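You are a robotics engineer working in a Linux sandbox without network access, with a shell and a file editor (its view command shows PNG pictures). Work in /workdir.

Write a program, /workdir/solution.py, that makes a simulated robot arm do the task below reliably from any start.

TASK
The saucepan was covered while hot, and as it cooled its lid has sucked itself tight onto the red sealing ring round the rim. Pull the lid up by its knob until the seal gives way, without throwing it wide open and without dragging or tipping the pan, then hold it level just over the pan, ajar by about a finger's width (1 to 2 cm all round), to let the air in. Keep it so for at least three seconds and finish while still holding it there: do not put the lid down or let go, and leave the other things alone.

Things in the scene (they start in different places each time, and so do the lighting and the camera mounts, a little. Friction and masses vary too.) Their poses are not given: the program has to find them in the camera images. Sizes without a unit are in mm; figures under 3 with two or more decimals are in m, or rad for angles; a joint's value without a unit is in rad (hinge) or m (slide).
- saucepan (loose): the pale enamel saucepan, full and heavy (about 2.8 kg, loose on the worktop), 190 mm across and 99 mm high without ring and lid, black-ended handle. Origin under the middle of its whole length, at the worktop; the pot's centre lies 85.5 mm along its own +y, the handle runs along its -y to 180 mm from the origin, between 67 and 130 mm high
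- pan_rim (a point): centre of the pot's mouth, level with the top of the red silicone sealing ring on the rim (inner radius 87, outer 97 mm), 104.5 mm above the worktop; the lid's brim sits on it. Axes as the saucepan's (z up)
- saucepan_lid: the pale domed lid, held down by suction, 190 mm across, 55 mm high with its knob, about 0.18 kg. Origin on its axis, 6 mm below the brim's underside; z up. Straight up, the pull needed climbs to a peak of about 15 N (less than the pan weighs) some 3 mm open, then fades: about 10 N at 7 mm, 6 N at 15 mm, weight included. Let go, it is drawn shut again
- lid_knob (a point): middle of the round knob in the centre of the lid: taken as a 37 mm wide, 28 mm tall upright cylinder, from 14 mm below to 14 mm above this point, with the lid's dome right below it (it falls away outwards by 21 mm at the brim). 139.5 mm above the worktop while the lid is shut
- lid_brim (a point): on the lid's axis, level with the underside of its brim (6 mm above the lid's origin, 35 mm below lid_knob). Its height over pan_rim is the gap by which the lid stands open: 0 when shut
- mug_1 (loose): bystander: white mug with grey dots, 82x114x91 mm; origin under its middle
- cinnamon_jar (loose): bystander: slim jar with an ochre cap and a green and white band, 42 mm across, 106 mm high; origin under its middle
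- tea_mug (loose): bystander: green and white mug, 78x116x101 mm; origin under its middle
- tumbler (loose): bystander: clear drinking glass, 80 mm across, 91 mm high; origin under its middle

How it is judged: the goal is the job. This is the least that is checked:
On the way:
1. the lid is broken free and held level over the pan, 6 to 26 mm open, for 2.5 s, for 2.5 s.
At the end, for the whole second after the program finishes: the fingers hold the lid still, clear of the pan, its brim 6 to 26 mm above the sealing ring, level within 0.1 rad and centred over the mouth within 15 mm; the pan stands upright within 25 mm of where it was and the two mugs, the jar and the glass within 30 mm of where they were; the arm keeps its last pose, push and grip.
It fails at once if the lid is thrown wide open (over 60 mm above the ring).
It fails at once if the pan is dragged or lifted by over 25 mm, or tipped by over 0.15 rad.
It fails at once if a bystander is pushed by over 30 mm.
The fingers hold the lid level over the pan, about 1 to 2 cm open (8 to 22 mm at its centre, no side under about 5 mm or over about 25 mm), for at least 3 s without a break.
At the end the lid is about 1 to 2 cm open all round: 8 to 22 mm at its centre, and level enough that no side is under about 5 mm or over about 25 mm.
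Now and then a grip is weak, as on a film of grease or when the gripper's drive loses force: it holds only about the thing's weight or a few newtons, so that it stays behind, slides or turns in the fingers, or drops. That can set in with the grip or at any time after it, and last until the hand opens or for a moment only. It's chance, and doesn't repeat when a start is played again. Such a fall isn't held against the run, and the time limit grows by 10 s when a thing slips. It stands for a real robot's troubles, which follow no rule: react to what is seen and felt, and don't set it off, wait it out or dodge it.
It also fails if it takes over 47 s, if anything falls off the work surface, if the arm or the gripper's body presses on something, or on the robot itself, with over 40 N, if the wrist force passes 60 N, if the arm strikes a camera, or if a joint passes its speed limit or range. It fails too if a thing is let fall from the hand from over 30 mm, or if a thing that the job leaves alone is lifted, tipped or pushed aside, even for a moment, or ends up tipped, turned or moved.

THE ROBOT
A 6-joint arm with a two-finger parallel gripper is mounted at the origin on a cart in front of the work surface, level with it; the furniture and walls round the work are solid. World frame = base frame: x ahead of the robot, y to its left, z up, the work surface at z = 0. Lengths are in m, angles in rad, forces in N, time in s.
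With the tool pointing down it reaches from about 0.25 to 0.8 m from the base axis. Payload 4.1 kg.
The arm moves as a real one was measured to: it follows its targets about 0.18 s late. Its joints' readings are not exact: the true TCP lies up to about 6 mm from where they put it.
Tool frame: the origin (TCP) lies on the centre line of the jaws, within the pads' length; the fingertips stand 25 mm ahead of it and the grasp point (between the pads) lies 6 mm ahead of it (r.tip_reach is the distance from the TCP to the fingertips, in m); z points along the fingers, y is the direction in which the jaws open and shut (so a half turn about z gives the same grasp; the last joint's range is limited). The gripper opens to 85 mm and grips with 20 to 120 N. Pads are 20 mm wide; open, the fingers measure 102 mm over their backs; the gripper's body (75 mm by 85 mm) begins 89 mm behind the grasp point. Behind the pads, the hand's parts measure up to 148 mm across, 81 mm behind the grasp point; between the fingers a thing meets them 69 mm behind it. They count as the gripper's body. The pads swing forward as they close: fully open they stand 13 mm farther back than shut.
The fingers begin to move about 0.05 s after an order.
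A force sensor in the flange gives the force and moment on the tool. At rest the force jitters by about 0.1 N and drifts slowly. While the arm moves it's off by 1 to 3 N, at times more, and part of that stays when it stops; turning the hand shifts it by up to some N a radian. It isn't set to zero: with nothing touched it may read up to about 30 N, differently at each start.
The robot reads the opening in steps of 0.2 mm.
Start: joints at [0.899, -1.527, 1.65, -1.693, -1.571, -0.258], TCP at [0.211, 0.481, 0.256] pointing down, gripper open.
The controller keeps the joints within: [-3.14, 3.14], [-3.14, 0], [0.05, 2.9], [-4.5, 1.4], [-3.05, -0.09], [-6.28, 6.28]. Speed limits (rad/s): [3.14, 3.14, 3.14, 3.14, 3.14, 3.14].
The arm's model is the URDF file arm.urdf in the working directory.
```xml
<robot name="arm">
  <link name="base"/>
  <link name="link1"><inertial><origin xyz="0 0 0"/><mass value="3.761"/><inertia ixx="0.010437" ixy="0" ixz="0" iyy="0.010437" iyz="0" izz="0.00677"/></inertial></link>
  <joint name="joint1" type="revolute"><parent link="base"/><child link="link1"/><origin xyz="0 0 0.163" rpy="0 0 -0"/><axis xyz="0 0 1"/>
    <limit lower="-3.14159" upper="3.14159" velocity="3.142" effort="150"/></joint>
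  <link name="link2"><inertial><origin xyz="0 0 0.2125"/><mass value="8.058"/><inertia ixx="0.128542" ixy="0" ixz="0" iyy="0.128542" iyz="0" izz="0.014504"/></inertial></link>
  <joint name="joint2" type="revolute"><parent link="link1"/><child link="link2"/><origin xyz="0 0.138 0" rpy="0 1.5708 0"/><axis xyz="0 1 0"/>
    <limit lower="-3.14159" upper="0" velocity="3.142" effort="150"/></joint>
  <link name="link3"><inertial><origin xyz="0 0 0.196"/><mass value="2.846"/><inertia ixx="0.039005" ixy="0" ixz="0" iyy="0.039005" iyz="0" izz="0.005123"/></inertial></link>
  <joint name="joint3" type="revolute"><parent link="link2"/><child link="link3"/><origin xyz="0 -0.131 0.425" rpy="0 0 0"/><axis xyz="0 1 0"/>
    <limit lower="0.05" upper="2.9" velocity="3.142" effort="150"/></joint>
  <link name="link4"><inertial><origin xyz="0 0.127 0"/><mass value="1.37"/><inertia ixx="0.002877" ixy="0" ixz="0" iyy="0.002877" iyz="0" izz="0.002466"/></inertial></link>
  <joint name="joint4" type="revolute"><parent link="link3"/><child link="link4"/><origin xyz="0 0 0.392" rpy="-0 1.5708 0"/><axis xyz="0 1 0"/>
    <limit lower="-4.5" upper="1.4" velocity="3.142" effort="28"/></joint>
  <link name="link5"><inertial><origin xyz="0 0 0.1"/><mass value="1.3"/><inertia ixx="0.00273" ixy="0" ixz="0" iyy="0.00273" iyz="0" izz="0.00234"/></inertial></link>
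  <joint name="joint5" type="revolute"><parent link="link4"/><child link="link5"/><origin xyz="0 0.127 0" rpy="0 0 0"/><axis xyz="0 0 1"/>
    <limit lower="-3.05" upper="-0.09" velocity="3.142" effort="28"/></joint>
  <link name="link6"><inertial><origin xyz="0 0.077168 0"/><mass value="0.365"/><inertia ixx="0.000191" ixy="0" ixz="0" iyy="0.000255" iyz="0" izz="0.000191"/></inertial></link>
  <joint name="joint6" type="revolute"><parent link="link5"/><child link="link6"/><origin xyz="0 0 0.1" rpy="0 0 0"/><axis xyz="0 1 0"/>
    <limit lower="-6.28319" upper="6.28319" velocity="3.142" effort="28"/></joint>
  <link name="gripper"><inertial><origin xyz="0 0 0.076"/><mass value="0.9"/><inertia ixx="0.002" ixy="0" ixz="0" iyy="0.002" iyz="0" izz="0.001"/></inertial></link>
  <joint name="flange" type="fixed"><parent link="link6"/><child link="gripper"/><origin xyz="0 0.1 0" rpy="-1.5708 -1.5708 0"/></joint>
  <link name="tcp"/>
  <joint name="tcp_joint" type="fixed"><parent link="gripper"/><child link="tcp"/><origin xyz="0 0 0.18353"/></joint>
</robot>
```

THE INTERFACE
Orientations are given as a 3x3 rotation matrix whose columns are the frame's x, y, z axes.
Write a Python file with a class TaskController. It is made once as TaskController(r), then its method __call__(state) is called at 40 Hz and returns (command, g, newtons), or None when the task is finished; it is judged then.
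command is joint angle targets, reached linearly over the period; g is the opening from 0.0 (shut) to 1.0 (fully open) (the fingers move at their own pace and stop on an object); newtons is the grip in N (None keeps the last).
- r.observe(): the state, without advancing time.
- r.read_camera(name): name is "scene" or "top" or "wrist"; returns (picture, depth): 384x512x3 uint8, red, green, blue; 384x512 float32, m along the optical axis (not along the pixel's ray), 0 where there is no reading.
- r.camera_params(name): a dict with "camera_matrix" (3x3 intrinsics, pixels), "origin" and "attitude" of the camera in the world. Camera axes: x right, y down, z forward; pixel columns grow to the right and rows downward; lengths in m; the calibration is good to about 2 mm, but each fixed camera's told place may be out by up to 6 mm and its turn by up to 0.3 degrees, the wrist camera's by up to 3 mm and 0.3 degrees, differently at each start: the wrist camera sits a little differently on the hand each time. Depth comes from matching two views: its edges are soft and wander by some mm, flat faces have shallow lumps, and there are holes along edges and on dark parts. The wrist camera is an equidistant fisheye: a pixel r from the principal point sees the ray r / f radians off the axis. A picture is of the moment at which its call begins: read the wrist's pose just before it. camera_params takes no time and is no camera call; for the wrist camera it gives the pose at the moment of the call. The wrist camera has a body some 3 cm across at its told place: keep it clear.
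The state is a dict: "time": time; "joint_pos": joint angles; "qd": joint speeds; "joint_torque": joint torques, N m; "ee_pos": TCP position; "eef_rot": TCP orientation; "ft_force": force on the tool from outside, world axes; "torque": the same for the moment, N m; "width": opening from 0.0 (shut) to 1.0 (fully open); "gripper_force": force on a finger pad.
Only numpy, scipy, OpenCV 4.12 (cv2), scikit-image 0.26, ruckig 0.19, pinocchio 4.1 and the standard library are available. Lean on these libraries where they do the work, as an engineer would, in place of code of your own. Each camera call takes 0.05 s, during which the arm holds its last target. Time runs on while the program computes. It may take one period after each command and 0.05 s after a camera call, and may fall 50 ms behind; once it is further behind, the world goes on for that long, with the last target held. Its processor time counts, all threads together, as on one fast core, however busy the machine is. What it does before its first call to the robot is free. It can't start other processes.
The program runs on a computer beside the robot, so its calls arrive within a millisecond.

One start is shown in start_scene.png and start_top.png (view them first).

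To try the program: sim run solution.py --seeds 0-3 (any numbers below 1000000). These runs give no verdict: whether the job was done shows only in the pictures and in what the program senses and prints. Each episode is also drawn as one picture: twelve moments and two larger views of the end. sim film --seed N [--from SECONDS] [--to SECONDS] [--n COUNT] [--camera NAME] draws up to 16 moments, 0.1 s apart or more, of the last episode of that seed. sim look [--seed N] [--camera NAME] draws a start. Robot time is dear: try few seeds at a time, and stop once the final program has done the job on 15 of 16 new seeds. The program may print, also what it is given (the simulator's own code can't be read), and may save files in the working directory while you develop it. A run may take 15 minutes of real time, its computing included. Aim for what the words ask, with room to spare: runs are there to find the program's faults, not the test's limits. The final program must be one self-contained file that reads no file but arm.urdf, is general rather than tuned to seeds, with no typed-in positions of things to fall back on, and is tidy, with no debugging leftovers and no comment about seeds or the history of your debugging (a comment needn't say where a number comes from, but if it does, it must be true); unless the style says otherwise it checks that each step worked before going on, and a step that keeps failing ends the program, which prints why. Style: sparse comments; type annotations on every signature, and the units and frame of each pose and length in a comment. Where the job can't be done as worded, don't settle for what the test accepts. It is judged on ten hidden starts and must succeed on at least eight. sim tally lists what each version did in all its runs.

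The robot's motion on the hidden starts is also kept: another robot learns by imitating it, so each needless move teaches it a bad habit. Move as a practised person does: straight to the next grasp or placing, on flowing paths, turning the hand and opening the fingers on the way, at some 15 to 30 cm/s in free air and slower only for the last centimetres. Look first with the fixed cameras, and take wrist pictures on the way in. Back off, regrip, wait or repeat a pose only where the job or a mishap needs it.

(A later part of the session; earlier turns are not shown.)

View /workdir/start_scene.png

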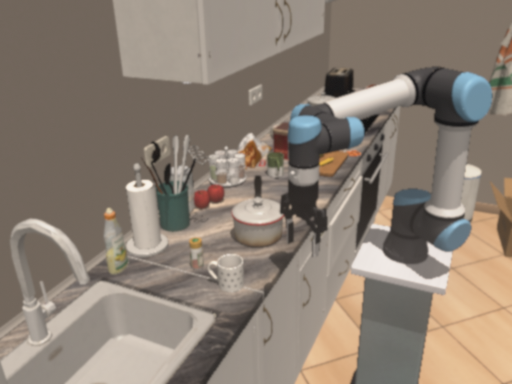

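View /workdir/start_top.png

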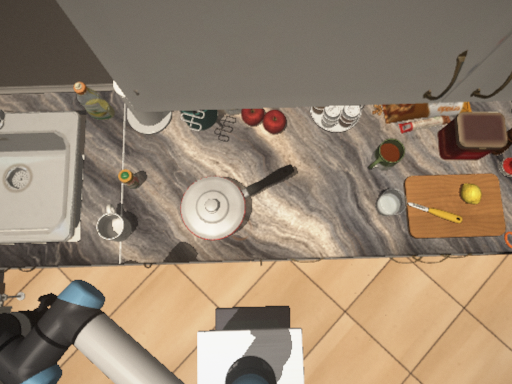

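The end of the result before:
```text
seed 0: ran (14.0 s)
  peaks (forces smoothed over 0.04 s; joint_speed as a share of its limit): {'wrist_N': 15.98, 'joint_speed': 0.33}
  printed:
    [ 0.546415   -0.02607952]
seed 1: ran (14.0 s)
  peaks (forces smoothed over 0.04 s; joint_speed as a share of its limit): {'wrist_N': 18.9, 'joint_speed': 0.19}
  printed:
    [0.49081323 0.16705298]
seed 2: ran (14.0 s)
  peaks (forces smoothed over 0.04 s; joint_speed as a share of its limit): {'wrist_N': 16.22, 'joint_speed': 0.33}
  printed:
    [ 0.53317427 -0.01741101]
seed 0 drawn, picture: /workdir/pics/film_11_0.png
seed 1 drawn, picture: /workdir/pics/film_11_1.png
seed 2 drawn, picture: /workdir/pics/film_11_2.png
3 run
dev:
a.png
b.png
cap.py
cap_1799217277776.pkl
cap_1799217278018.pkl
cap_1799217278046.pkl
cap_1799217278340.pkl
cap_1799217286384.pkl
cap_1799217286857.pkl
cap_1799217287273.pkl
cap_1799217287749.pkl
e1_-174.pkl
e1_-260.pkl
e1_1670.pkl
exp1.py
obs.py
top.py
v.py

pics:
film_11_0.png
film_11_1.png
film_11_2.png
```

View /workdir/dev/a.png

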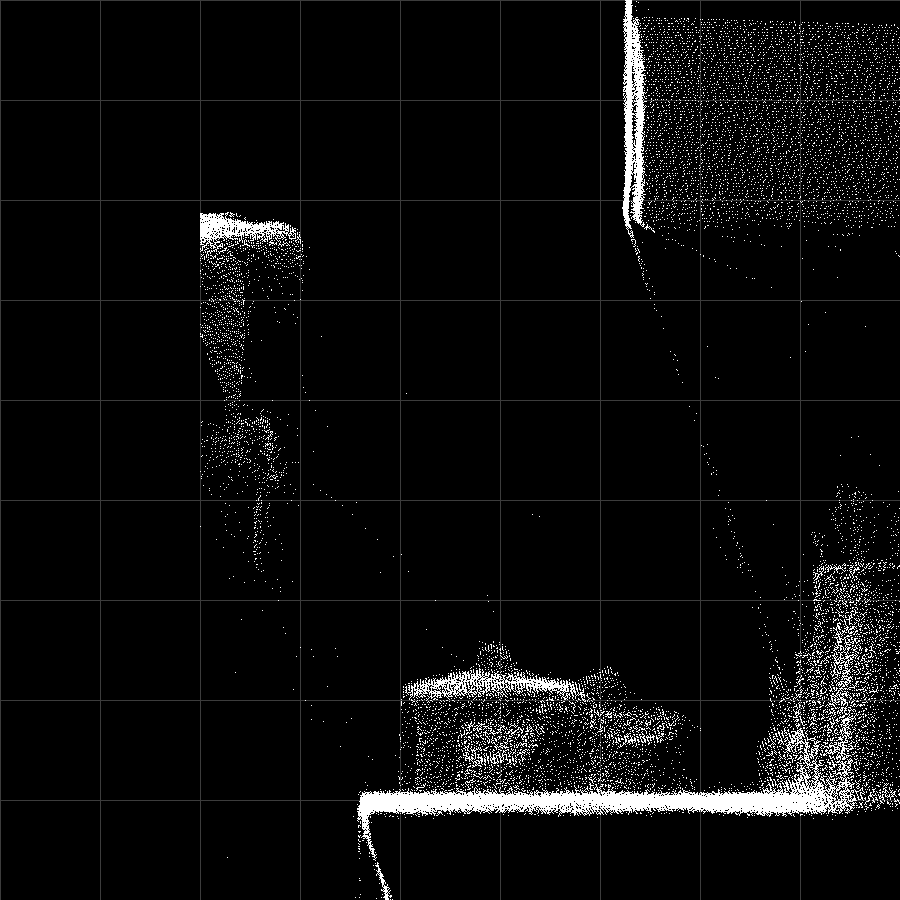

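```bash
cd /workdir; cat > dev/v2.py <<'E'
import pickle,glob,numpy as np,cv2
np.set_printoptions(precision=2,suppress=True,linewidth=200)
def cloud(p,d):
    K=p['camera_matrix'];v,u=np.mgrid[:384,:512]
    x=(u-K[0,2])/K[0,0];y=(v-K[1,2])/K[1,1];th=np.hypot(x,y)+1e-9;s=np.tan(th)/th
    return np.stack([x*s*d,y*s*d,d],-1)@p['attitude'].T+p['origin']
if __name__=='__main__':
  c,log,pics,sc=pickle.load(open('dev/e1_-260.pkl','rb'))
  rows=[]
  for i in (0,3,5,8,9,10):
    tag,st,p,im,de=pics[i];P=cloud(p,de)
    h=cv2.applyColorMap(np.clip((P[...,2]-.09)/.09*255,0,255).astype(np.uint8),cv2.COLORMAP_TURBO);h[de==0]=0
    rows.append(np.hstack([im[...,::-1],h]))
  cv2.imwrite('dev/a.png',np.hstack([np.vstack(rows[:3]),np.vstack(rows[3:])]))
  for f in glob.glob('dev/e1_*'):
    c,log,pics,sc=pickle.load(open(f,'rb'));print(f)
    f0=[p for p in pics if p[0]=='at'][0][1]
    for st,p,g in log[::3]:
        if st['time']>f0['time']-.6 and st['time']<12: print('%.2f'%st['time'],(p-np.r_[c,0])*1e3,(st['ee_pos']-np.r_[c,0])*1e3,'g %.2f w %.1f gf %.1f'%(g,st['width']*85,st['gripper_force']),st['eef_rot'].T@(st['ft_force']-f0['ft_force']),st['eef_rot'].T@(st['torque']-f0['torque']))
E
python dev/v2.py
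```

View /workdir/dev/a.png

View /workdir/pics/film_11_0.png

```text
dev/e1_-260.pkl
6.30 [  0.     0.   158.16] [  0.04  -0.02 166.7 ] g 0.75 w 63.8 gf 0.0 [-0.46 -0.06  0.1 ] [-0.02  0.03 -0.01]
6.38 [  0.     0.   157.09] [  0.02  -0.   163.22] g 0.75 w 63.8 gf 0.0 [0.19 0.99 0.34] [-0.02  0.04 -0.01]
6.45 [  0.   0. 157.] [  0.02  -0.01 160.44] g 0.75 w 63.8 gf 0.0 [-0.15  0.12  0.15] [-0.02  0.03  0.  ]
6.53 [  0.   0. 157.] [ -0.04   0.01 158.61] g 0.75 w 63.8 gf 0.0 [-0.79  0.17  0.36] [-0.02  0.03 -0.01]
6.60 [  0.   0. 157.] [ -0.04   0.   157.71] g 0.75 w 63.8 gf 0.0 [-0.53  0.18 -0.08] [-0.02  0.01 -0.01]
6.67 [  0.   0. 157.] [ -0.02   0.   157.32] g 0.75 w 63.8 gf 0.0 [-0.11 -0.12 -0.24] [0. 0. 0.]
6.75 [  0.   0. 157.] [ -0.01  -0.02 157.14] g 0.75 w 63.8 gf 0.0 [ 0.18  0.04 -0.21] [-0.01  0.04 -0.01]
6.83 [  0.   0. 157.] [  0.     0.   157.07] g 0.75 w 63.8 gf 0.0 [ 0.07 -0.08  0.01] [ 0.02  0.04 -0.02]
6.95 [  0.   0. 157.] [  0.01  -0.   157.04] g 0.73 w 63.8 gf 0.0 [ 0.06 -0.35 -0.1 ] [0.01 0.03 0.01]
7.03 [  0.   0. 157.] [  0.01   0.   157.02] g 0.69 w 62.1 gf 0.0 [ 0.06 -0.16  0.28] [ 0.01  0.04 -0.01]
7.10 [  0.   0. 157.] [  0.    -0.01 157.03] g 0.66 w 59.1 gf 0.0 [ 0.16 -0.38  0.13] [-0.    0.03 -0.01]
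7.17 [  0.   0. 157.] [  0.01  -0.   157.02] g 0.62 w 56.1 gf 0.0 [ 0.14 -0.48  0.27] [0.01 0.03 0.01]
7.25 [  0.   0. 157.] [  0.     0.   157.01] g 0.59 w 53.1 gf 0.0 [-0.02 -0.33  0.28] [ 0.01  0.02 -0.02]
7.33 [  0.   0. 157.] [  0.01  -0.01 157.01] g 0.55 w 50.3 gf 0.0 [ 0.17 -0.16  0.04] [-0.    0.02 -0.  ]
7.40 [  0.   0. 157.] [ -0.01   0.01 157.  ] g 0.52 w 47.3 gf 0.0 [-0.02 -0.17  0.1 ] [ 0.    0.03 -0.02]
7.47 [  0.   0. 157.] [  0.12  -0.05 157.11] g 0.48 w 44.3 gf 0.2 [-0.08 -0.06 -0.09] [-0.07 -0.03 -0.  ]
7.55 [  0.   0. 157.] [  0.21  -0.1  157.23] g 0.45 w 41.5 gf 0.3 [ 0.15 -0.05 -0.59] [-0.12 -0.01 -0.01]
7.62 [  0.   0. 157.] [  0.53  -0.27 157.43] g 0.42 w 38.5 gf 3.4 [0.1  6.78 0.46] [-2.02 -0.06  0.02]
7.70 [  0.   0. 157.] [  0.81  -0.46 157.71] g 0.38 w 35.7 gf 18.8 [-0.14  5.06 -4.94] [-1.55 -0.13 -0.05]
7.78 [  0.   0. 157.] [  0.84  -0.48 158.08] g 0.35 w 33.6 gf 55.1 [ -0.36   2.96 -10.03] [-0.79 -0.33 -0.05]
7.85 [  0.   0. 157.] [  0.84  -0.46 158.14] g 0.31 w 33.4 gf 59.2 [-0.33  3.8  -9.6 ] [-0.96 -0.26 -0.07]
7.92 [  0.   0. 157.] [  0.83  -0.46 158.14] g 0.00 w 33.4 gf 59.2 [-0.2   3.84 -9.74] [-0.99 -0.26 -0.06]
8.00 [  0.   0. 157.] [  0.83  -0.48 158.15] g 0.00 w 33.4 gf 59.2 [-0.08  3.84 -9.68] [-0.97 -0.24 -0.07]
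8.07 [  0.   0. 157.] [  0.83  -0.46 158.13] g 0.00 w 33.4 gf 59.2 [ 0.02  3.98 -9.66] [-0.98 -0.24 -0.05]
8.15 [  0.   0. 157.] [  0.83  -0.46 158.14] g 0.00 w 33.4 gf 59.2 [-0.01  3.83 -9.75] [-0.97 -0.25 -0.06]
8.22 [  0.   0. 157.] [  0.84  -0.46 158.16] g 0.00 w 33.4 gf 59.2 [-0.3   4.02 -9.77] [-0.99 -0.25 -0.07]
8.30 [  0.   0. 157.] [  0.84  -0.47 158.14] g 0.00 w 33.4 gf 59.2 [-0.08  4.01 -9.51] [-0.99 -0.26 -0.07]
8.38 [  0.   0. 157.] [  0.84  -0.45 158.14] g 0.00 w 33.4 gf 59.2 [-0.09  3.97 -9.31] [-0.98 -0.24 -0.07]
8.45 [  0.   0. 157.] [  0.83  -0.47 158.12] g 0.00 w 33.4 gf 59.2 [-0.    3.9  -9.92] [-0.99 -0.24 -0.07]
8.57 [  0.     0.   157.01] [  0.84  -0.47 158.14] g 0.00 w 33.4 gf 59.2 [-0.3   3.91 -9.68] [-0.99 -0.24 -0.06]
8.65 [  0.     0.   157.08] [  0.83  -0.46 158.15] g 0.00 w 33.4 gf 59.2 [-0.28  4.02 -9.59] [-0.98 -0.25 -0.07]
8.72 [  0.     0.   157.29] [  0.84  -0.47 158.13] g 0.00 w 33.4 gf 59.2 [-0.1   4.16 -9.24] [-1.03 -0.23 -0.06]
8.80 [  0.     0.   157.69] [  0.84  -0.47 158.17] g 0.00 w 33.4 gf 59.1 [-0.04  4.77 -7.78] [-1.25 -0.2  -0.05]
8.88 [  0.    0.  158.3] [  0.81  -0.45 158.2 ] g 0.00 w 33.4 gf 59.3 [ 0.16  6.04 -4.18] [-1.72 -0.11 -0.07]
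8.95 [  0.     0.   159.13] [  0.73  -0.43 158.25] g 0.00 w 33.4 gf 59.7 [0.36 7.48 0.85] [-2.32 -0.03 -0.07]
9.03 [  0.     0.   160.15] [  0.65  -0.44 158.46] g 0.00 w 33.2 gf 60.2 [-0.08  7.45  5.3 ] [-2.51 -0.05 -0.05]
9.10 [  0.     0.   161.34] [  0.35  -0.32 158.75] g 0.00 w 33.2 gf 60.4 [-0.17  5.98  8.24] [-2.19 -0.05 -0.04]
9.18 [  0.     0.   162.65] [  0.1   -0.2  159.31] g 0.00 w 33.2 gf 60.7 [-0.12  5.34 10.95] [-1.87 -0.01 -0.05]
9.25 [  0.     0.   164.03] [ -0.17  -0.1  160.  ] g 0.00 w 33.2 gf 60.9 [-0.4   4.17 13.84] [-1.49 -0.03 -0.04]
9.32 [  0.     0.   165.43] [ -0.43   0.01 160.88] g 0.00 w 33.2 gf 61.1 [-0.04  3.28 15.95] [-1.12 -0.01 -0.02]
9.40 [  0.    0.  166.8] [ -0.59   0.1  162.  ] g 0.00 w 33.2 gf 61.2 [-0.27  1.82 15.43] [-0.44  0.01 -0.02]
9.47 [  0.     0.   168.08] [ -0.73   0.21 163.29] g 0.00 w 33.2 gf 61.4 [-0.58  0.88 13.94] [-0.1   0.01 -0.  ]
9.55 [  0.     0.   169.21] [ -0.61   0.17 164.82] g 0.00 w 33.2 gf 61.6 [-0.49  0.51 11.56] [-0.08 -0.01  0.  ]
9.62 [  0.     0.   170.17] [ -0.5    0.14 166.32] g 0.00 w 33.2 gf 61.8 [-0.31  0.68  9.12] [-0.07  0.02 -0.02]
9.70 [  0.     0.   170.93] [ -0.41   0.12 167.66] g 0.00 w 33.2 gf 61.9 [-1.18  0.57  8.28] [-0.08 -0.02 -0.03]
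9.78 [  0.     0.   171.47] [ -0.36   0.11 168.78] g 0.00 w 33.2 gf 61.9 [-1.21  0.47  7.4 ] [-0.08 -0.01 -0.02]
9.85 [  0.    0.  171.8] [ -0.33   0.1  169.71] g 0.00 w 33.2 gf 62.0 [-0.57  0.82  6.32] [-0.04  0.    0.  ]
9.93 [  0.     0.   171.96] [ -0.31   0.1  170.42] g 0.00 w 33.2 gf 62.0 [-0.78  0.8   5.93] [-0.05 -0.   -0.01]
10.00 [  0.   0. 172.] [ -0.3    0.09 170.9 ] g 0.00 w 33.2 gf 62.0 [-1.26  0.53  5.97] [-0.06 -0.04 -0.01]
10.07 [  0.   0. 172.] [ -0.29   0.09 171.2 ] g 0.00 w 33.2 gf 62.0 [-0.98  0.07  5.75] [-0.04 -0.01 -0.  ]
10.15 [  0.   0. 172.] [ -0.26   0.07 171.38] g 0.00 w 33.2 gf 62.0 [-0.57  0.42  5.76] [-0.04  0.01 -0.03]
10.22 [  0.   0. 172.] [ -0.28   0.08 171.44] g 0.00 w 33.2 gf 62.0 [-0.66  0.29  5.67] [-0.06 -0.01 -0.02]
10.30 [  0.   0. 172.] [ -0.28   0.09 171.47] g 0.00 w 33.2 gf 62.0 [-0.87  0.55  5.65] [-0.06 -0.01 -0.02]
10.38 [  0.   0. 172.] [ -0.29   0.08 171.48] g 0.00 w 33.2 gf 62.0 [-0.73  0.57  5.59] [-0.06 -0.01 -0.01]
10.45 [  0.   0. 172.] [ -0.29   0.08 171.49] g 0.00 w 33.2 gf 62.0 [-0.71  0.43  5.82] [-0.06 -0.02 -0.03]
10.53 [  0.   0. 172.] [ -0.29   0.08 171.48] g 0.00 w 33.2 gf 62.0 [-0.78  0.46  5.78] [-0.03  0.   -0.04]
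10.70 [  0.   0. 172.] [ -0.28   0.08 171.5 ] g 0.00 w 33.2 gf 62.0 [-0.63  0.57  5.76] [-0.05 -0.   -0.  ]
10.78 [  0.   0. 172.] [ -0.3    0.1  171.49] g 0.00 w 33.2 gf 62.0 [-0.6   0.51  5.73] [-0.05 -0.01 -0.03]
10.85 [  0.   0. 172.] [ -0.29   0.07 171.51] g 0.00 w 33.2 gf 62.0 [-0.69  0.41  5.78] [-0.05  0.01 -0.01]
10.93 [  0.   0. 172.] [ -0.29   0.11 171.49] g 0.00 w 33.2 gf 62.0 [-0.72  0.37  5.83] [-0.06  0.01 -0.01]
11.00 [  0.   0. 172.] [ -0.28   0.08 171.5 ] g 0.00 w 33.2 gf 62.0 [-0.6   0.63  5.88] [-0.06  0.01 -0.01]
11.07 [  0.   0. 172.] [ -0.29   0.08 171.5 ] g 0.00 w 33.2 gf 62.0 [-0.73  0.27  5.81] [-0.07 -0.01 -0.  ]
11.15 [  0.   0. 172.] [ -0.29   0.09 171.48] g 0.00 w 33.2 gf 62.0 [-0.72  0.46  5.93] [-0.04  0.01 -0.01]
11.22 [  0.   0. 172.] [ -0.3    0.11 171.48] g 0.00 w 33.2 gf 62.0 [-0.74  0.6   5.64] [-0.06 -0.   -0.01]
11.30 [  0.   0. 172.] [ -0.29   0.08 171.5 ] g 0.00 w 33.2 gf 62.0 [-0.74  0.49  5.66] [-0.06 -0.01 -0.03]
11.38 [  0.   0. 172.] [ -0.29   0.07 171.51] g 0.00 w 33.2 gf 62.0 [-0.98  0.46  5.91] [-0.06 -0.02 -0.03]
11.45 [  0.   0. 172.] [ -0.29   0.09 171.5 ] g 0.00 w 33.2 gf 62.0 [-0.72  0.25  5.71] [-0.03 -0.02 -0.01]
11.53 [  0.   0. 172.] [ -0.28   0.09 171.5 ] g 0.00 w 33.2 gf 62.0 [-0.84  0.44  5.72] [-0.05 -0.02 -0.03]
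11.60 [  0.   0. 172.] [ -0.29   0.09 171.5 ] g 0.00 w 33.2 gf 62.0 [-0.81  0.31  5.75] [-0.06 -0.01 -0.  ]
11.68 [  0.   0. 172.] [ -0.29   0.09 171.5 ] g 0.00 w 33.2 gf 62.0 [-1.06  0.43  5.78] [-0.06 -0.   -0.02]
11.75 [  0.   0. 172.] [ -0.3    0.08 171.48] g 0.00 w 33.2 gf 62.0 [-0.87  0.53  5.72] [-0.04 -0.01 -0.02]
11.82 [  0.   0. 172.] [ -0.28   0.09 171.51] g 0.00 w 33.2 gf 62.0 [-0.64  0.57  5.55] [-0.05  0.02 -0.03]
11.90 [  0.   0. 172.] [ -0.29   0.09 171.49] g 0.00 w 33.2 gf 62.0 [-0.72  0.53  5.86] [-0.04 -0.02 -0.01]
11.97 [  0.   0. 172.] [ -0.29   0.09 171.5 ] g 0.00 w 33.2 gf 62.0 [-0.93  0.57  5.87] [-0.05  0.02 -0.03]
dev/e1_1670.pkl
6.30 [  0.     0.   158.16] [  0.05   0.01 166.71] g 0.75 w 63.8 gf 0.0 [-0.52 -1.07  0.64] [-0.   -0.01 -0.03]
6.38 [  0.     0.   157.09] [  0.01   0.   163.21] g 0.75 w 63.8 gf 0.0 [-0.96 -1.21  0.63] [-0.   -0.01 -0.02]
6.45 [  0.   0. 157.] [  0.03  -0.01 160.44] g 0.75 w 63.8 gf 0.0 [-0.33 -0.35  0.42] [-0.02  0.01 -0.02]
6.53 [  0.   0. 157.] [ -0.03  -0.01 158.63] g 0.75 w 63.8 gf 0.0 [-0.75  0.52  0.37] [-0.02 -0.02 -0.01]
6.60 [  0.   0. 157.] [ -0.04  -0.   157.71] g 0.75 w 63.8 gf 0.0 [0.01 0.25 0.54] [-0.01  0.01 -0.01]
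6.67 [  0.   0. 157.] [ -0.02   0.01 157.33] g 0.75 w 63.8 gf 0.0 [-0.18  0.15  0.19] [-0.03 -0.   -0.01]
6.75 [  0.   0. 157.] [ -0.01  -0.01 157.15] g 0.75 w 63.8 gf 0.0 [-0.06  0.03  0.03] [-0.01 -0.   -0.02]
6.83 [  0.   0. 157.] [  0.01  -0.   157.08] g 0.75 w 63.8 gf 0.0 [-0.09 -0.04 -0.23] [-0.01 -0.01 -0.  ]
6.95 [  0.   0. 157.] [  0.     0.01 157.03] g 0.73 w 63.8 gf 0.0 [0.12 0.05 0.12] [-0.04 -0.01 -0.01]
7.03 [  0.   0. 157.] [ -0.01   0.01 157.  ] g 0.69 w 62.1 gf 0.0 [-0.03 -0.09 -0.02] [-0.    0.01 -0.01]
7.10 [  0.   0. 157.] [  0.13  -0.04 157.12] g 0.66 w 59.1 gf 0.1 [-0.62  0.01 -0.21] [-0.06 -0.05 -0.02]
7.17 [  0.   0. 157.] [  0.17  -0.05 157.15] g 0.62 w 56.1 gf 0.1 [-0.89 -0.41 -0.02] [-0.05 -0.07 -0.02]
7.25 [  0.   0. 157.] [  0.7   -0.29 157.5 ] g 0.59 w 53.3 gf 3.6 [-1.34  6.61 -1.58] [-2.22 -0.11 -0.02]
7.33 [  0.   0. 157.] [  1.08  -0.43 157.83] g 0.55 w 50.3 gf 3.2 [-1.78  5.81 -6.56] [-2.07 -0.21 -0.05]
7.40 [  0.   0. 157.] [  1.3   -0.47 158.09] g 0.52 w 47.3 gf 3.4 [-1.43  6.72 -6.96] [-2.23 -0.09 -0.05]
7.47 [  0.   0. 157.] [  1.26  -0.44 158.08] g 0.48 w 44.5 gf 3.2 [-1.29  5.77 -6.71] [-2.08 -0.06 -0.04]
7.55 [  0.   0. 157.] [  1.26  -0.44 158.11] g 0.45 w 41.5 gf 3.3 [-1.48  5.82 -6.56] [-2.1  -0.04 -0.03]
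7.62 [  0.   0. 157.] [  1.26  -0.45 158.1 ] g 0.42 w 38.5 gf 3.3 [-1.09  6.01 -6.3 ] [-2.09 -0.07 -0.02]
7.70 [  0.   0. 157.] [  1.2   -0.41 158.21] g 0.38 w 36.0 gf 18.9 [ -2.98   3.72 -12.84] [-1.41 -0.6  -0.01]
7.78 [  0.   0. 157.] [  1.25  -0.4  158.59] g 0.35 w 33.6 gf 54.8 [ -4.08   1.84 -18.83] [-0.77 -1.07 -0.02]
7.85 [  0.   0. 157.] [  1.24  -0.39 158.63] g 0.31 w 33.4 gf 58.4 [ -3.66   2.55 -18.16] [-0.95 -0.93 -0.01]
7.92 [  0.   0. 157.] [  1.24  -0.39 158.63] g 0.00 w 33.4 gf 58.4 [ -3.76   2.59 -18.02] [-0.94 -0.91 -0.01]
8.00 [  0.   0. 157.] [  1.24  -0.4  158.62] g 0.00 w 33.4 gf 58.4 [ -3.6    2.63 -18.22] [-0.95 -0.91  0.  ]
8.07 [  0.   0. 157.] [  1.24  -0.39 158.63] g 0.00 w 33.4 gf 58.4 [ -3.68   2.73 -18.11] [-0.94 -0.93 -0.01]
8.15 [  0.   0. 157.] [  1.23  -0.4  158.62] g 0.00 w 33.4 gf 58.4 [ -3.67   2.61 -18.16] [-0.95 -0.92 -0.02]
8.22 [  0.   0. 157.] [  1.25  -0.39 158.64] g 0.00 w 33.4 gf 58.4 [ -3.96   2.58 -18.27] [-0.92 -0.94 -0.  ]
8.30 [  0.   0. 157.] [  1.23  -0.4  158.62] g 0.00 w 33.4 gf 58.4 [ -3.75   2.72 -18.14] [-0.94 -0.93 -0.01]
8.38 [  0.   0. 157.] [  1.24  -0.4  158.62] g 0.00 w 33.4 gf 58.4 [ -3.71   2.51 -18.1 ] [-0.94 -0.91 -0.01]
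8.45 [  0.   0. 157.] [  1.24  -0.41 158.63] g 0.00 w 33.4 gf 58.4 [ -3.55   2.71 -18.01] [-0.95 -0.91 -0.  ]
8.57 [  0.     0.   157.01] [  1.24  -0.41 158.63] g 0.00 w 33.4 gf 58.4 [ -3.89   2.64 -18.06] [-0.97 -0.92 -0.02]
8.65 [  0.     0.   157.08] [  1.24  -0.4  158.63] g 0.00 w 33.4 gf 58.4 [ -3.67   2.69 -17.98] [-0.95 -0.91  0.  ]
8.72 [  0.     0.   157.29] [  1.24  -0.41 158.65] g 0.00 w 33.4 gf 58.4 [ -3.45   2.87 -17.62] [-1.   -0.87 -0.01]
8.80 [  0.     0.   157.69] [  1.24  -0.4  158.66] g 0.00 w 33.4 gf 58.3 [ -3.17   3.21 -15.84] [-1.19 -0.77  0.  ]
8.88 [  0.    0.  158.3] [  1.22  -0.38 158.72] g 0.00 w 33.4 gf 58.6 [ -2.32   4.56 -12.59] [-1.63 -0.48 -0.01]
8.95 [  0.     0.   159.13] [  1.15  -0.39 158.77] g 0.00 w 33.4 gf 59.2 [-0.83  6.53 -6.26] [-2.29 -0.06 -0.02]
9.03 [  0.     0.   160.15] [  0.96  -0.35 158.86] g 0.00 w 33.2 gf 59.7 [-0.53  5.88 -0.26] [-2.19  0.14 -0.01]
9.10 [  0.     0.   161.34] [  0.55  -0.33 159.06] g 0.00 w 33.2 gf 60.1 [-1.04  5.05  4.68] [-1.91  0.02  0.01]
9.18 [  0.     0.   162.65] [  0.2   -0.29 159.52] g 0.00 w 33.2 gf 60.4 [-0.91  4.37  8.03] [-1.5   0.06 -0.02]
9.25 [  0.     0.   164.03] [ -0.1   -0.25 160.2 ] g 0.00 w 33.2 gf 60.8 [-0.18  3.53 12.03] [-1.28  0.11 -0.03]
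9.32 [  0.     0.   165.43] [ -0.41  -0.2  161.03] g 0.00 w 33.2 gf 61.0 [-0.05  1.76 15.29] [-0.97  0.11 -0.05]
9.40 [  0.    0.  166.8] [ -0.62  -0.17 162.07] g 0.00 w 33.2 gf 61.1 [-0.4   0.91 17.18] [-0.65  0.06 -0.03]
9.47 [  0.     0.   168.08] [ -0.81  -0.07 163.3 ] g 0.00 w 33.2 gf 61.3 [-0.85 -0.07 15.33] [-0.06  0.03 -0.01]
9.55 [  0.     0.   169.21] [ -0.71  -0.05 164.77] g 0.00 w 33.2 gf 61.5 [-0.06 -0.27 12.5 ] [-0.06  0.02 -0.02]
9.62 [  0.     0.   170.17] [ -0.58  -0.04 166.26] g 0.00 w 33.2 gf 61.7 [-0.56 -0.25  9.87] [-0.04  0.04  0.01]
9.70 [  0.     0.   170.93] [ -0.48  -0.03 167.6 ] g 0.00 w 33.2 gf 61.8 [-0.16 -0.14  8.65] [-0.04  0.01 -0.01]
9.78 [  0.     0.   171.47] [ -0.42  -0.02 168.76] g 0.00 w 33.2 gf 61.9 [-0.84 -1.15  7.61] [-0.03 -0.01 -0.02]
9.85 [  0.    0.  171.8] [ -0.39  -0.03 169.67] g 0.00 w 33.2 gf 61.9 [-1.05 -1.05  7.43] [-0.02 -0.01 -0.03]
9.93 [  0.     0.   171.96] [ -0.35  -0.04 170.38] g 0.00 w 33.2 gf 62.0 [-1.   -1.25  7.48] [-0.05 -0.   -0.04]
10.00 [  0.   0. 172.] [ -0.34  -0.01 170.88] g 0.00 w 33.2 gf 62.0 [-1.04 -0.87  7.74] [-0.02  0.   -0.03]
10.07 [  0.   0. 172.] [ -0.33  -0.01 171.19] g 0.00 w 33.2 gf 62.0 [-1.1  -0.54  7.21] [-0.04 -0.   -0.02]
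10.15 [  0.   0. 172.] [ -0.31  -0.02 171.34] g 0.00 w 33.2 gf 62.0 [-0.97 -0.51  7.02] [-0.03  0.01  0.  ]
10.22 [  0.   0. 172.] [ -0.33  -0.02 171.41] g 0.00 w 33.2 gf 62.0 [-1.07 -0.4   7.19] [-0.04 -0.   -0.01]
10.30 [  0.   0. 172.] [ -0.34  -0.02 171.44] g 0.00 w 33.2 gf 62.0 [-1.06 -0.42  7.15] [-0.03  0.01 -0.02]
10.38 [  0.   0. 172.] [ -0.34  -0.01 171.46] g 0.00 w 33.2 gf 62.0 [-0.93 -0.43  7.15] [-0.03 -0.01 -0.02]
10.45 [  0.   0. 172.] [ -0.34  -0.04 171.47] g 0.00 w 33.2 gf 62.0 [-0.85 -0.4   7.05] [-0.05 -0.01 -0.02]
10.53 [  0.   0. 172.] [ -0.33  -0.02 171.47] g 0.00 w 33.2 gf 62.0 [-1.11 -0.64  7.11] [-0.03 -0.01 -0.02]
10.70 [  0.   0. 172.] [ -0.34  -0.02 171.47] g 0.00 w 33.2 gf 62.0 [-0.99 -0.32  6.95] [-0.03 -0.01 -0.03]
10.78 [  0.   0. 172.] [ -0.34  -0.02 171.47] g 0.00 w 33.2 gf 62.0 [-1.07 -0.25  7.24] [-0.04 -0.02 -0.  ]
10.85 [  0.   0. 172.] [ -0.33  -0.03 171.47] g 0.00 w 33.2 gf 62.0 [-1.01 -0.43  7.12] [-0.04  0.01 -0.  ]
10.93 [  0.   0. 172.] [ -0.33  -0.02 171.47] g 0.00 w 33.2 gf 62.0 [-1.11 -0.3   7.07] [-0.01 -0.01 -0.01]
11.00 [  0.   0. 172.] [ -0.33  -0.02 171.47] g 0.00 w 33.2 gf 62.0 [-1.19 -0.27  7.18] [-0.04 -0.01  0.01]
11.07 [  0.   0. 172.] [ -0.33  -0.02 171.49] g 0.00 w 33.2 gf 62.0 [-1.07 -0.21  7.14] [-0.03  0.   -0.03]
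11.15 [  0.   0. 172.] [ -0.34  -0.01 171.46] g 0.00 w 33.2 gf 62.0 [-0.99 -0.34  7.29] [-0.02 -0.   -0.01]
11.22 [  0.   0. 172.] [ -0.34  -0.01 171.47] g 0.00 w 33.2 gf 62.0 [-1.16 -0.28  7.16] [-0.03  0.   -0.01]
11.30 [  0.   0. 172.] [ -0.34  -0.02 171.47] g 0.00 w 33.2 gf 62.0 [-1.02 -0.35  7.24] [-0.03  0.02 -0.  ]
11.38 [  0.   0. 172.] [ -0.33  -0.02 171.47] g 0.00 w 33.2 gf 62.0 [-0.88 -0.02  7.06] [-0.04 -0.01  0.01]
11.45 [  0.   0. 172.] [ -0.33  -0.03 171.47] g 0.00 w 33.2 gf 62.0 [-0.99 -0.21  7.12] [-0.02 -0.01 -0.01]
11.53 [  0.   0. 172.] [ -0.34  -0.03 171.48] g 0.00 w 33.2 gf 62.0 [-0.97 -0.4   7.2 ] [-0.03 -0.02 -0.01]
11.60 [  0.   0. 172.] [ -0.34  -0.02 171.47] g 0.00 w 33.2 gf 62.0 [-0.91 -0.29  7.02] [-0.03 -0.01 -0.02]
11.68 [  0.   0. 172.] [ -0.34  -0.01 171.47] g 0.00 w 33.2 gf 62.0 [-1.1  -0.04  7.04] [-0.03  0.   -0.01]
11.75 [  0.   0. 172.] [ -0.34  -0.02 171.47] g 0.00 w 33.2 gf 62.0 [-0.82 -0.25  7.06] [-0.03  0.01 -0.01]
11.82 [  0.   0. 172.] [ -0.33  -0.02 171.48] g 0.00 w 33.2 gf 62.0 [-1.16 -0.17  7.19] [-0.02 -0.01 -0.03]
11.90 [  0.   0. 172.] [ -0.33  -0.03 171.47] g 0.00 w 33.2 gf 62.0 [-0.96 -0.36  7.11] [-0.05 -0.01 -0.  ]
11.97 [  0.   0. 172.] [ -0.34  -0.02 171.47] g 0.00 w 33.2 gf 62.0 [-1.12 -0.4   7.22] [-0.02  0.01 -0.02]
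dev/e1_-174.pkl
6.30 [  0.     0.   158.16] [  0.06  -0.02 166.72] g 0.75 w 63.8 gf 0.0 [-0.32  1.48  0.31] [0.01 0.01 0.02]
6.38 [  0.     0.   157.09] [  0.01   0.   163.22] g 0.75 w 63.8 gf 0.0 [ 0.32 -0.22  0.46] [0.01 0.02 0.  ]
6.45 [  0.   0. 157.] [  0.02   0.   160.43] g 0.75 w 63.8 gf 0.0 [ 0.04 -0.42 -0.17] [-0.03 -0.    0.02]
6.53 [  0.   0. 157.] [ -0.04  -0.01 158.61] g 0.75 w 63.8 gf 0.0 [-0.66 -0.41  0.64] [0.   0.   0.02]
6.60 [  0.   0. 157.] [ -0.04   0.01 157.72] g 0.75 w 63.8 gf 0.0 [-0.58 -0.69  0.32] [ 0.   -0.01  0.01]
6.67 [  0.   0. 157.] [ -0.02  -0.01 157.31] g 0.75 w 63.8 gf 0.0 [ 0.07 -0.56  0.25] [-0.01  0.    0.03]
6.75 [  0.   0. 157.] [ -0.02   0.   157.14] g 0.75 w 63.8 gf 0.0 [ 0.21 -0.21  0.2 ] [-0.   -0.01  0.  ]
6.83 [  0.   0. 157.] [  0.01  -0.02 157.08] g 0.75 w 63.8 gf 0.0 [ 0.02 -0.22  0.  ] [-0.01  0.01  0.01]
6.95 [  0.   0. 157.] [ -0.     0.   157.02] g 0.73 w 63.8 gf 0.0 [ 0.19 -0.13  0.34] [ 0.01 -0.    0.01]
7.03 [  0.   0. 157.] [ -0.    -0.01 157.01] g 0.69 w 62.1 gf 0.0 [ 0.41 -0.23  0.19] [-0.01  0.01  0.01]
7.10 [  0.   0. 157.] [ -0.    -0.01 157.01] g 0.66 w 59.1 gf 0.0 [ 0.06 -0.38  0.16] [ 0.01  0.01 -0.  ]
7.17 [  0.   0. 157.] [  0.     0.01 157.02] g 0.62 w 56.1 gf 0.0 [ 0.41 -0.22  0.14] [ 0.01 -0.    0.01]
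7.25 [  0.   0. 157.] [ -0.01   0.01 156.99] g 0.59 w 53.1 gf 0.0 [ 0.06 -0.46  0.31] [ 0.   -0.01 -0.  ]
7.33 [  0.   0. 157.] [  0.     0.01 157.01] g 0.55 w 50.3 gf 0.0 [ 0.15 -0.29  0.01] [ 0.01 -0.01  0.03]
7.40 [  0.   0. 157.] [ -0.01  -0.   157.01] g 0.52 w 47.3 gf 0.0 [ 0.05 -0.43 -0.04] [ 0.02 -0.01  0.02]
7.47 [  0.   0. 157.] [  0.14  -0.07 157.11] g 0.48 w 44.3 gf 0.2 [-0.25 -0.8  -0.25] [-0.05 -0.05  0.01]
7.55 [  0.   0. 157.] [  0.22  -0.11 157.22] g 0.45 w 41.5 gf 0.3 [-0.55 -0.56 -0.45] [-0.09 -0.07  0.02]
7.62 [  0.   0. 157.] [  0.57  -0.29 157.45] g 0.42 w 38.5 gf 3.5 [-0.76  6.44  0.03] [-2.12 -0.15  0.04]
7.70 [  0.   0. 157.] [  0.74  -0.41 157.71] g 0.38 w 35.7 gf 18.9 [-0.83  3.05 -5.72] [-1.14 -0.23 -0.06]
7.78 [  0.   0. 157.] [  0.79  -0.43 158.09] g 0.35 w 33.6 gf 55.2 [ -1.25   0.65 -11.15] [-0.38 -0.45 -0.05]
7.85 [  0.   0. 157.] [  0.77  -0.43 158.14] g 0.31 w 33.4 gf 59.1 [ -1.11   1.42 -10.72] [-0.56 -0.38 -0.04]
7.92 [  0.   0. 157.] [  0.77  -0.41 158.13] g 0.00 w 33.4 gf 59.1 [ -1.15   1.43 -10.59] [-0.58 -0.36 -0.04]
8.00 [  0.   0. 157.] [  0.77  -0.41 158.12] g 0.00 w 33.4 gf 59.1 [ -1.23   1.72 -10.63] [-0.57 -0.36 -0.05]
8.07 [  0.   0. 157.] [  0.77  -0.42 158.13] g 0.00 w 33.4 gf 59.1 [ -1.25   1.42 -10.91] [-0.56 -0.35 -0.04]
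8.15 [  0.   0. 157.] [  0.78  -0.42 158.14] g 0.00 w 33.4 gf 59.1 [ -1.02   1.72 -10.72] [-0.58 -0.36 -0.02]
8.22 [  0.   0. 157.] [  0.78  -0.42 158.13] g 0.00 w 33.4 gf 59.1 [ -1.33   1.48 -10.64] [-0.56 -0.36 -0.06]
8.30 [  0.   0. 157.] [  0.77  -0.42 158.13] g 0.00 w 33.4 gf 59.1 [ -1.09   1.45 -10.86] [-0.6  -0.35 -0.05]
8.38 [  0.   0. 157.] [  0.77  -0.42 158.13] g 0.00 w 33.4 gf 59.1 [ -1.21   1.37 -10.65] [-0.57 -0.36 -0.07]
8.45 [  0.   0. 157.] [  0.78  -0.43 158.14] g 0.00 w 33.4 gf 59.1 [ -1.22   1.53 -10.66] [-0.56 -0.36 -0.04]
8.57 [  0.     0.   157.01] [  0.77  -0.41 158.13] g 0.00 w 33.4 gf 59.1 [ -1.05   1.59 -10.5 ] [-0.57 -0.36 -0.06]
8.65 [  0.     0.   157.08] [  0.79  -0.42 158.15] g 0.00 w 33.4 gf 59.1 [ -1.13   1.66 -10.61] [-0.57 -0.36 -0.05]
8.72 [  0.     0.   157.29] [  0.77  -0.41 158.13] g 0.00 w 33.4 gf 59.0 [ -1.11   1.81 -10.16] [-0.62 -0.34 -0.03]
8.80 [  0.     0.   157.69] [  0.76  -0.42 158.17] g 0.00 w 33.4 gf 59.0 [-1.07  2.37 -8.64] [-0.83 -0.29 -0.05]
8.88 [  0.    0.  158.3] [  0.74  -0.41 158.21] g 0.00 w 33.4 gf 59.2 [-0.6   4.04 -5.13] [-1.34 -0.2  -0.05]
8.95 [  0.     0.   159.13] [  0.68  -0.37 158.26] g 0.00 w 33.4 gf 59.7 [-0.12  5.88  0.6 ] [-1.97 -0.1  -0.03]
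9.03 [  0.     0.   160.15] [  0.5   -0.35 158.35] g 0.00 w 33.2 gf 60.1 [-0.7   5.28  5.69] [-2.   -0.1  -0.01]
9.10 [  0.     0.   161.34] [  0.23  -0.26 158.7 ] g 0.00 w 33.2 gf 60.4 [0.16 4.59 7.76] [-1.76 -0.09 -0.02]
9.18 [  0.     0.   162.65] [  0.    -0.17 159.26] g 0.00 w 33.2 gf 60.6 [-0.4   4.09 11.44] [-1.48 -0.07 -0.  ]
9.25 [  0.     0.   164.03] [ -0.27  -0.04 159.98] g 0.00 w 33.2 gf 60.9 [-0.18  3.28 14.95] [-1.13 -0.04 -0.  ]
9.32 [  0.     0.   165.43] [ -0.54   0.06 160.85] g 0.00 w 33.2 gf 61.1 [-0.28  2.31 16.8 ] [-0.79 -0.03  0.01]
9.40 [  0.    0.  166.8] [ -0.7    0.14 161.94] g 0.00 w 33.2 gf 61.2 [ 0.12  0.5  16.29] [-0.27 -0.    0.01]
9.47 [  0.     0.   168.08] [ -0.77   0.21 163.27] g 0.00 w 33.2 gf 61.4 [-0.08  0.11 14.32] [-0.03  0.01  0.01]
9.55 [  0.     0.   169.21] [ -0.66   0.18 164.8 ] g 0.00 w 33.2 gf 61.6 [-0.37 -0.27 11.75] [-0.05  0.01  0.02]
9.62 [  0.     0.   170.17] [ -0.53   0.16 166.28] g 0.00 w 33.2 gf 61.8 [-0.15 -0.55  9.17] [-0.03  0.01  0.02]
9.70 [  0.     0.   170.93] [ -0.45   0.14 167.6 ] g 0.00 w 33.2 gf 61.9 [0.14 0.02 8.39] [-0.03 -0.    0.01]
9.78 [  0.     0.   171.47] [ -0.4    0.11 168.75] g 0.00 w 33.2 gf 61.9 [ 0.08 -0.15  7.89] [-0.03  0.    0.02]
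9.85 [  0.    0.  171.8] [ -0.36   0.11 169.66] g 0.00 w 33.2 gf 62.0 [ 0.21 -0.32  7.65] [-0.02 -0.01  0.01]
9.93 [  0.     0.   171.96] [ -0.35   0.1  170.38] g 0.00 w 33.2 gf 62.0 [-0.27 -0.32  7.9 ] [-0.02  0.    0.03]
10.00 [  0.   0. 172.] [ -0.33   0.09 170.87] g 0.00 w 33.2 gf 62.0 [-0.08 -0.21  7.31] [-0.02  0.01  0.01]
10.07 [  0.   0. 172.] [ -0.33   0.1  171.15] g 0.00 w 33.2 gf 62.0 [-0.06 -0.12  7.57] [-0.02  0.    0.01]
10.15 [  0.   0. 172.] [ -0.31   0.08 171.33] g 0.00 w 33.2 gf 62.0 [-0.06  0.04  7.58] [-0.02  0.    0.01]
10.22 [  0.   0. 172.] [ -0.33   0.11 171.38] g 0.00 w 33.2 gf 62.0 [0.01 0.16 7.64] [-0.   -0.01 -0.  ]
10.30 [  0.   0. 172.] [ -0.33   0.1  171.42] g 0.00 w 33.2 gf 62.1 [-0.08  0.15  7.61] [ 0.01 -0.    0.01]
10.38 [  0.   0. 172.] [ -0.33   0.09 171.43] g 0.00 w 33.2 gf 62.1 [ 0.04 -0.1   7.52] [-0.01  0.   -0.  ]
10.45 [  0.   0. 172.] [ -0.32   0.09 171.43] g 0.00 w 33.2 gf 62.1 [-0.    0.01  7.63] [ 0.   -0.01  0.01]
10.53 [  0.   0. 172.] [ -0.32   0.1  171.45] g 0.00 w 33.2 gf 62.1 [-0.04  0.03  7.81] [-0.   -0.    0.02]
10.70 [  0.   0. 172.] [ -0.33   0.1  171.45] g 0.00 w 33.2 gf 62.1 [0.13 0.24 7.61] [-0.    0.01  0.01]
10.78 [  0.   0. 172.] [ -0.33   0.1  171.45] g 0.00 w 33.2 gf 62.1 [0.11 0.01 7.5 ] [-0.   -0.02 -0.  ]
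10.85 [  0.   0. 172.] [ -0.31   0.09 171.45] g 0.00 w 33.2 gf 62.1 [-0.08  0.21  7.58] [-0.   -0.    0.02]
10.93 [  0.   0. 172.] [ -0.33   0.09 171.44] g 0.00 w 33.2 gf 62.1 [-0.19  0.22  7.47] [ 0.   -0.    0.02]
11.00 [  0.   0. 172.] [ -0.33   0.09 171.45] g 0.00 w 33.2 gf 62.1 [0.06 0.12 7.56] [-0.    0.01  0.01]
11.07 [  0.   0. 172.] [ -0.33   0.11 171.45] g 0.00 w 33.2 gf 62.1 [-0.01  0.23  7.55] [-0.    0.01 -0.  ]
11.15 [  0.   0. 172.] [ -0.32   0.1  171.45] g 0.00 w 33.2 gf 62.1 [-0.14  0.21  7.88] [0.01 0.   0.  ]
11.22 [  0.   0. 172.] [ -0.33   0.1  171.44] g 0.00 w 33.2 gf 62.1 [-0.07  0.33  7.61] [ 0.   -0.01  0.02]
11.30 [  0.   0. 172.] [ -0.32   0.08 171.46] g 0.00 w 33.2 gf 62.1 [-0.05  0.03  7.51] [-0.01  0.01  0.02]
11.38 [  0.   0. 172.] [ -0.33   0.1  171.45] g 0.00 w 33.2 gf 62.1 [-0.1   0.05  7.58] [-0.   -0.01  0.01]
11.45 [  0.   0. 172.] [ -0.33   0.08 171.45] g 0.00 w 33.2 gf 62.1 [-0.28  0.16  7.75] [-0.01 -0.01  0.02]
11.53 [  0.   0. 172.] [ -0.32   0.09 171.45] g 0.00 w 33.2 gf 62.1 [-0.06  0.06  7.55] [-0.01 -0.    0.02]
11.60 [  0.   0. 172.] [ -0.33   0.1  171.46] g 0.00 w 33.2 gf 62.1 [-0.15  0.01  7.51] [-0.01  0.01  0.02]
11.68 [  0.   0. 172.] [ -0.33   0.09 171.44] g 0.00 w 33.2 gf 62.1 [-0.35 -0.03  7.35] [-0.01  0.02  0.01]
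11.75 [  0.   0. 172.] [ -0.32   0.09 171.46] g 0.00 w 33.2 gf 62.1 [-0.14  0.23  7.52] [0.01 0.01 0.02]
11.82 [  0.   0. 172.] [ -0.33   0.09 171.44] g 0.00 w 33.2 gf 62.1 [-0.21  0.1   7.47] [-0.01 -0.    0.01]
11.90 [  0.   0. 172.] [ -0.32   0.09 171.45] g 0.00 w 33.2 gf 62.1 [-0.19  0.13  7.44] [-0.01 -0.    0.02]
11.97 [  0.   0. 172.] [ -0.33   0.1  171.44] g 0.00 w 33.2 gf 62.1 [-0.05  0.37  7.44] [-0.   -0.01 -0.01]
```

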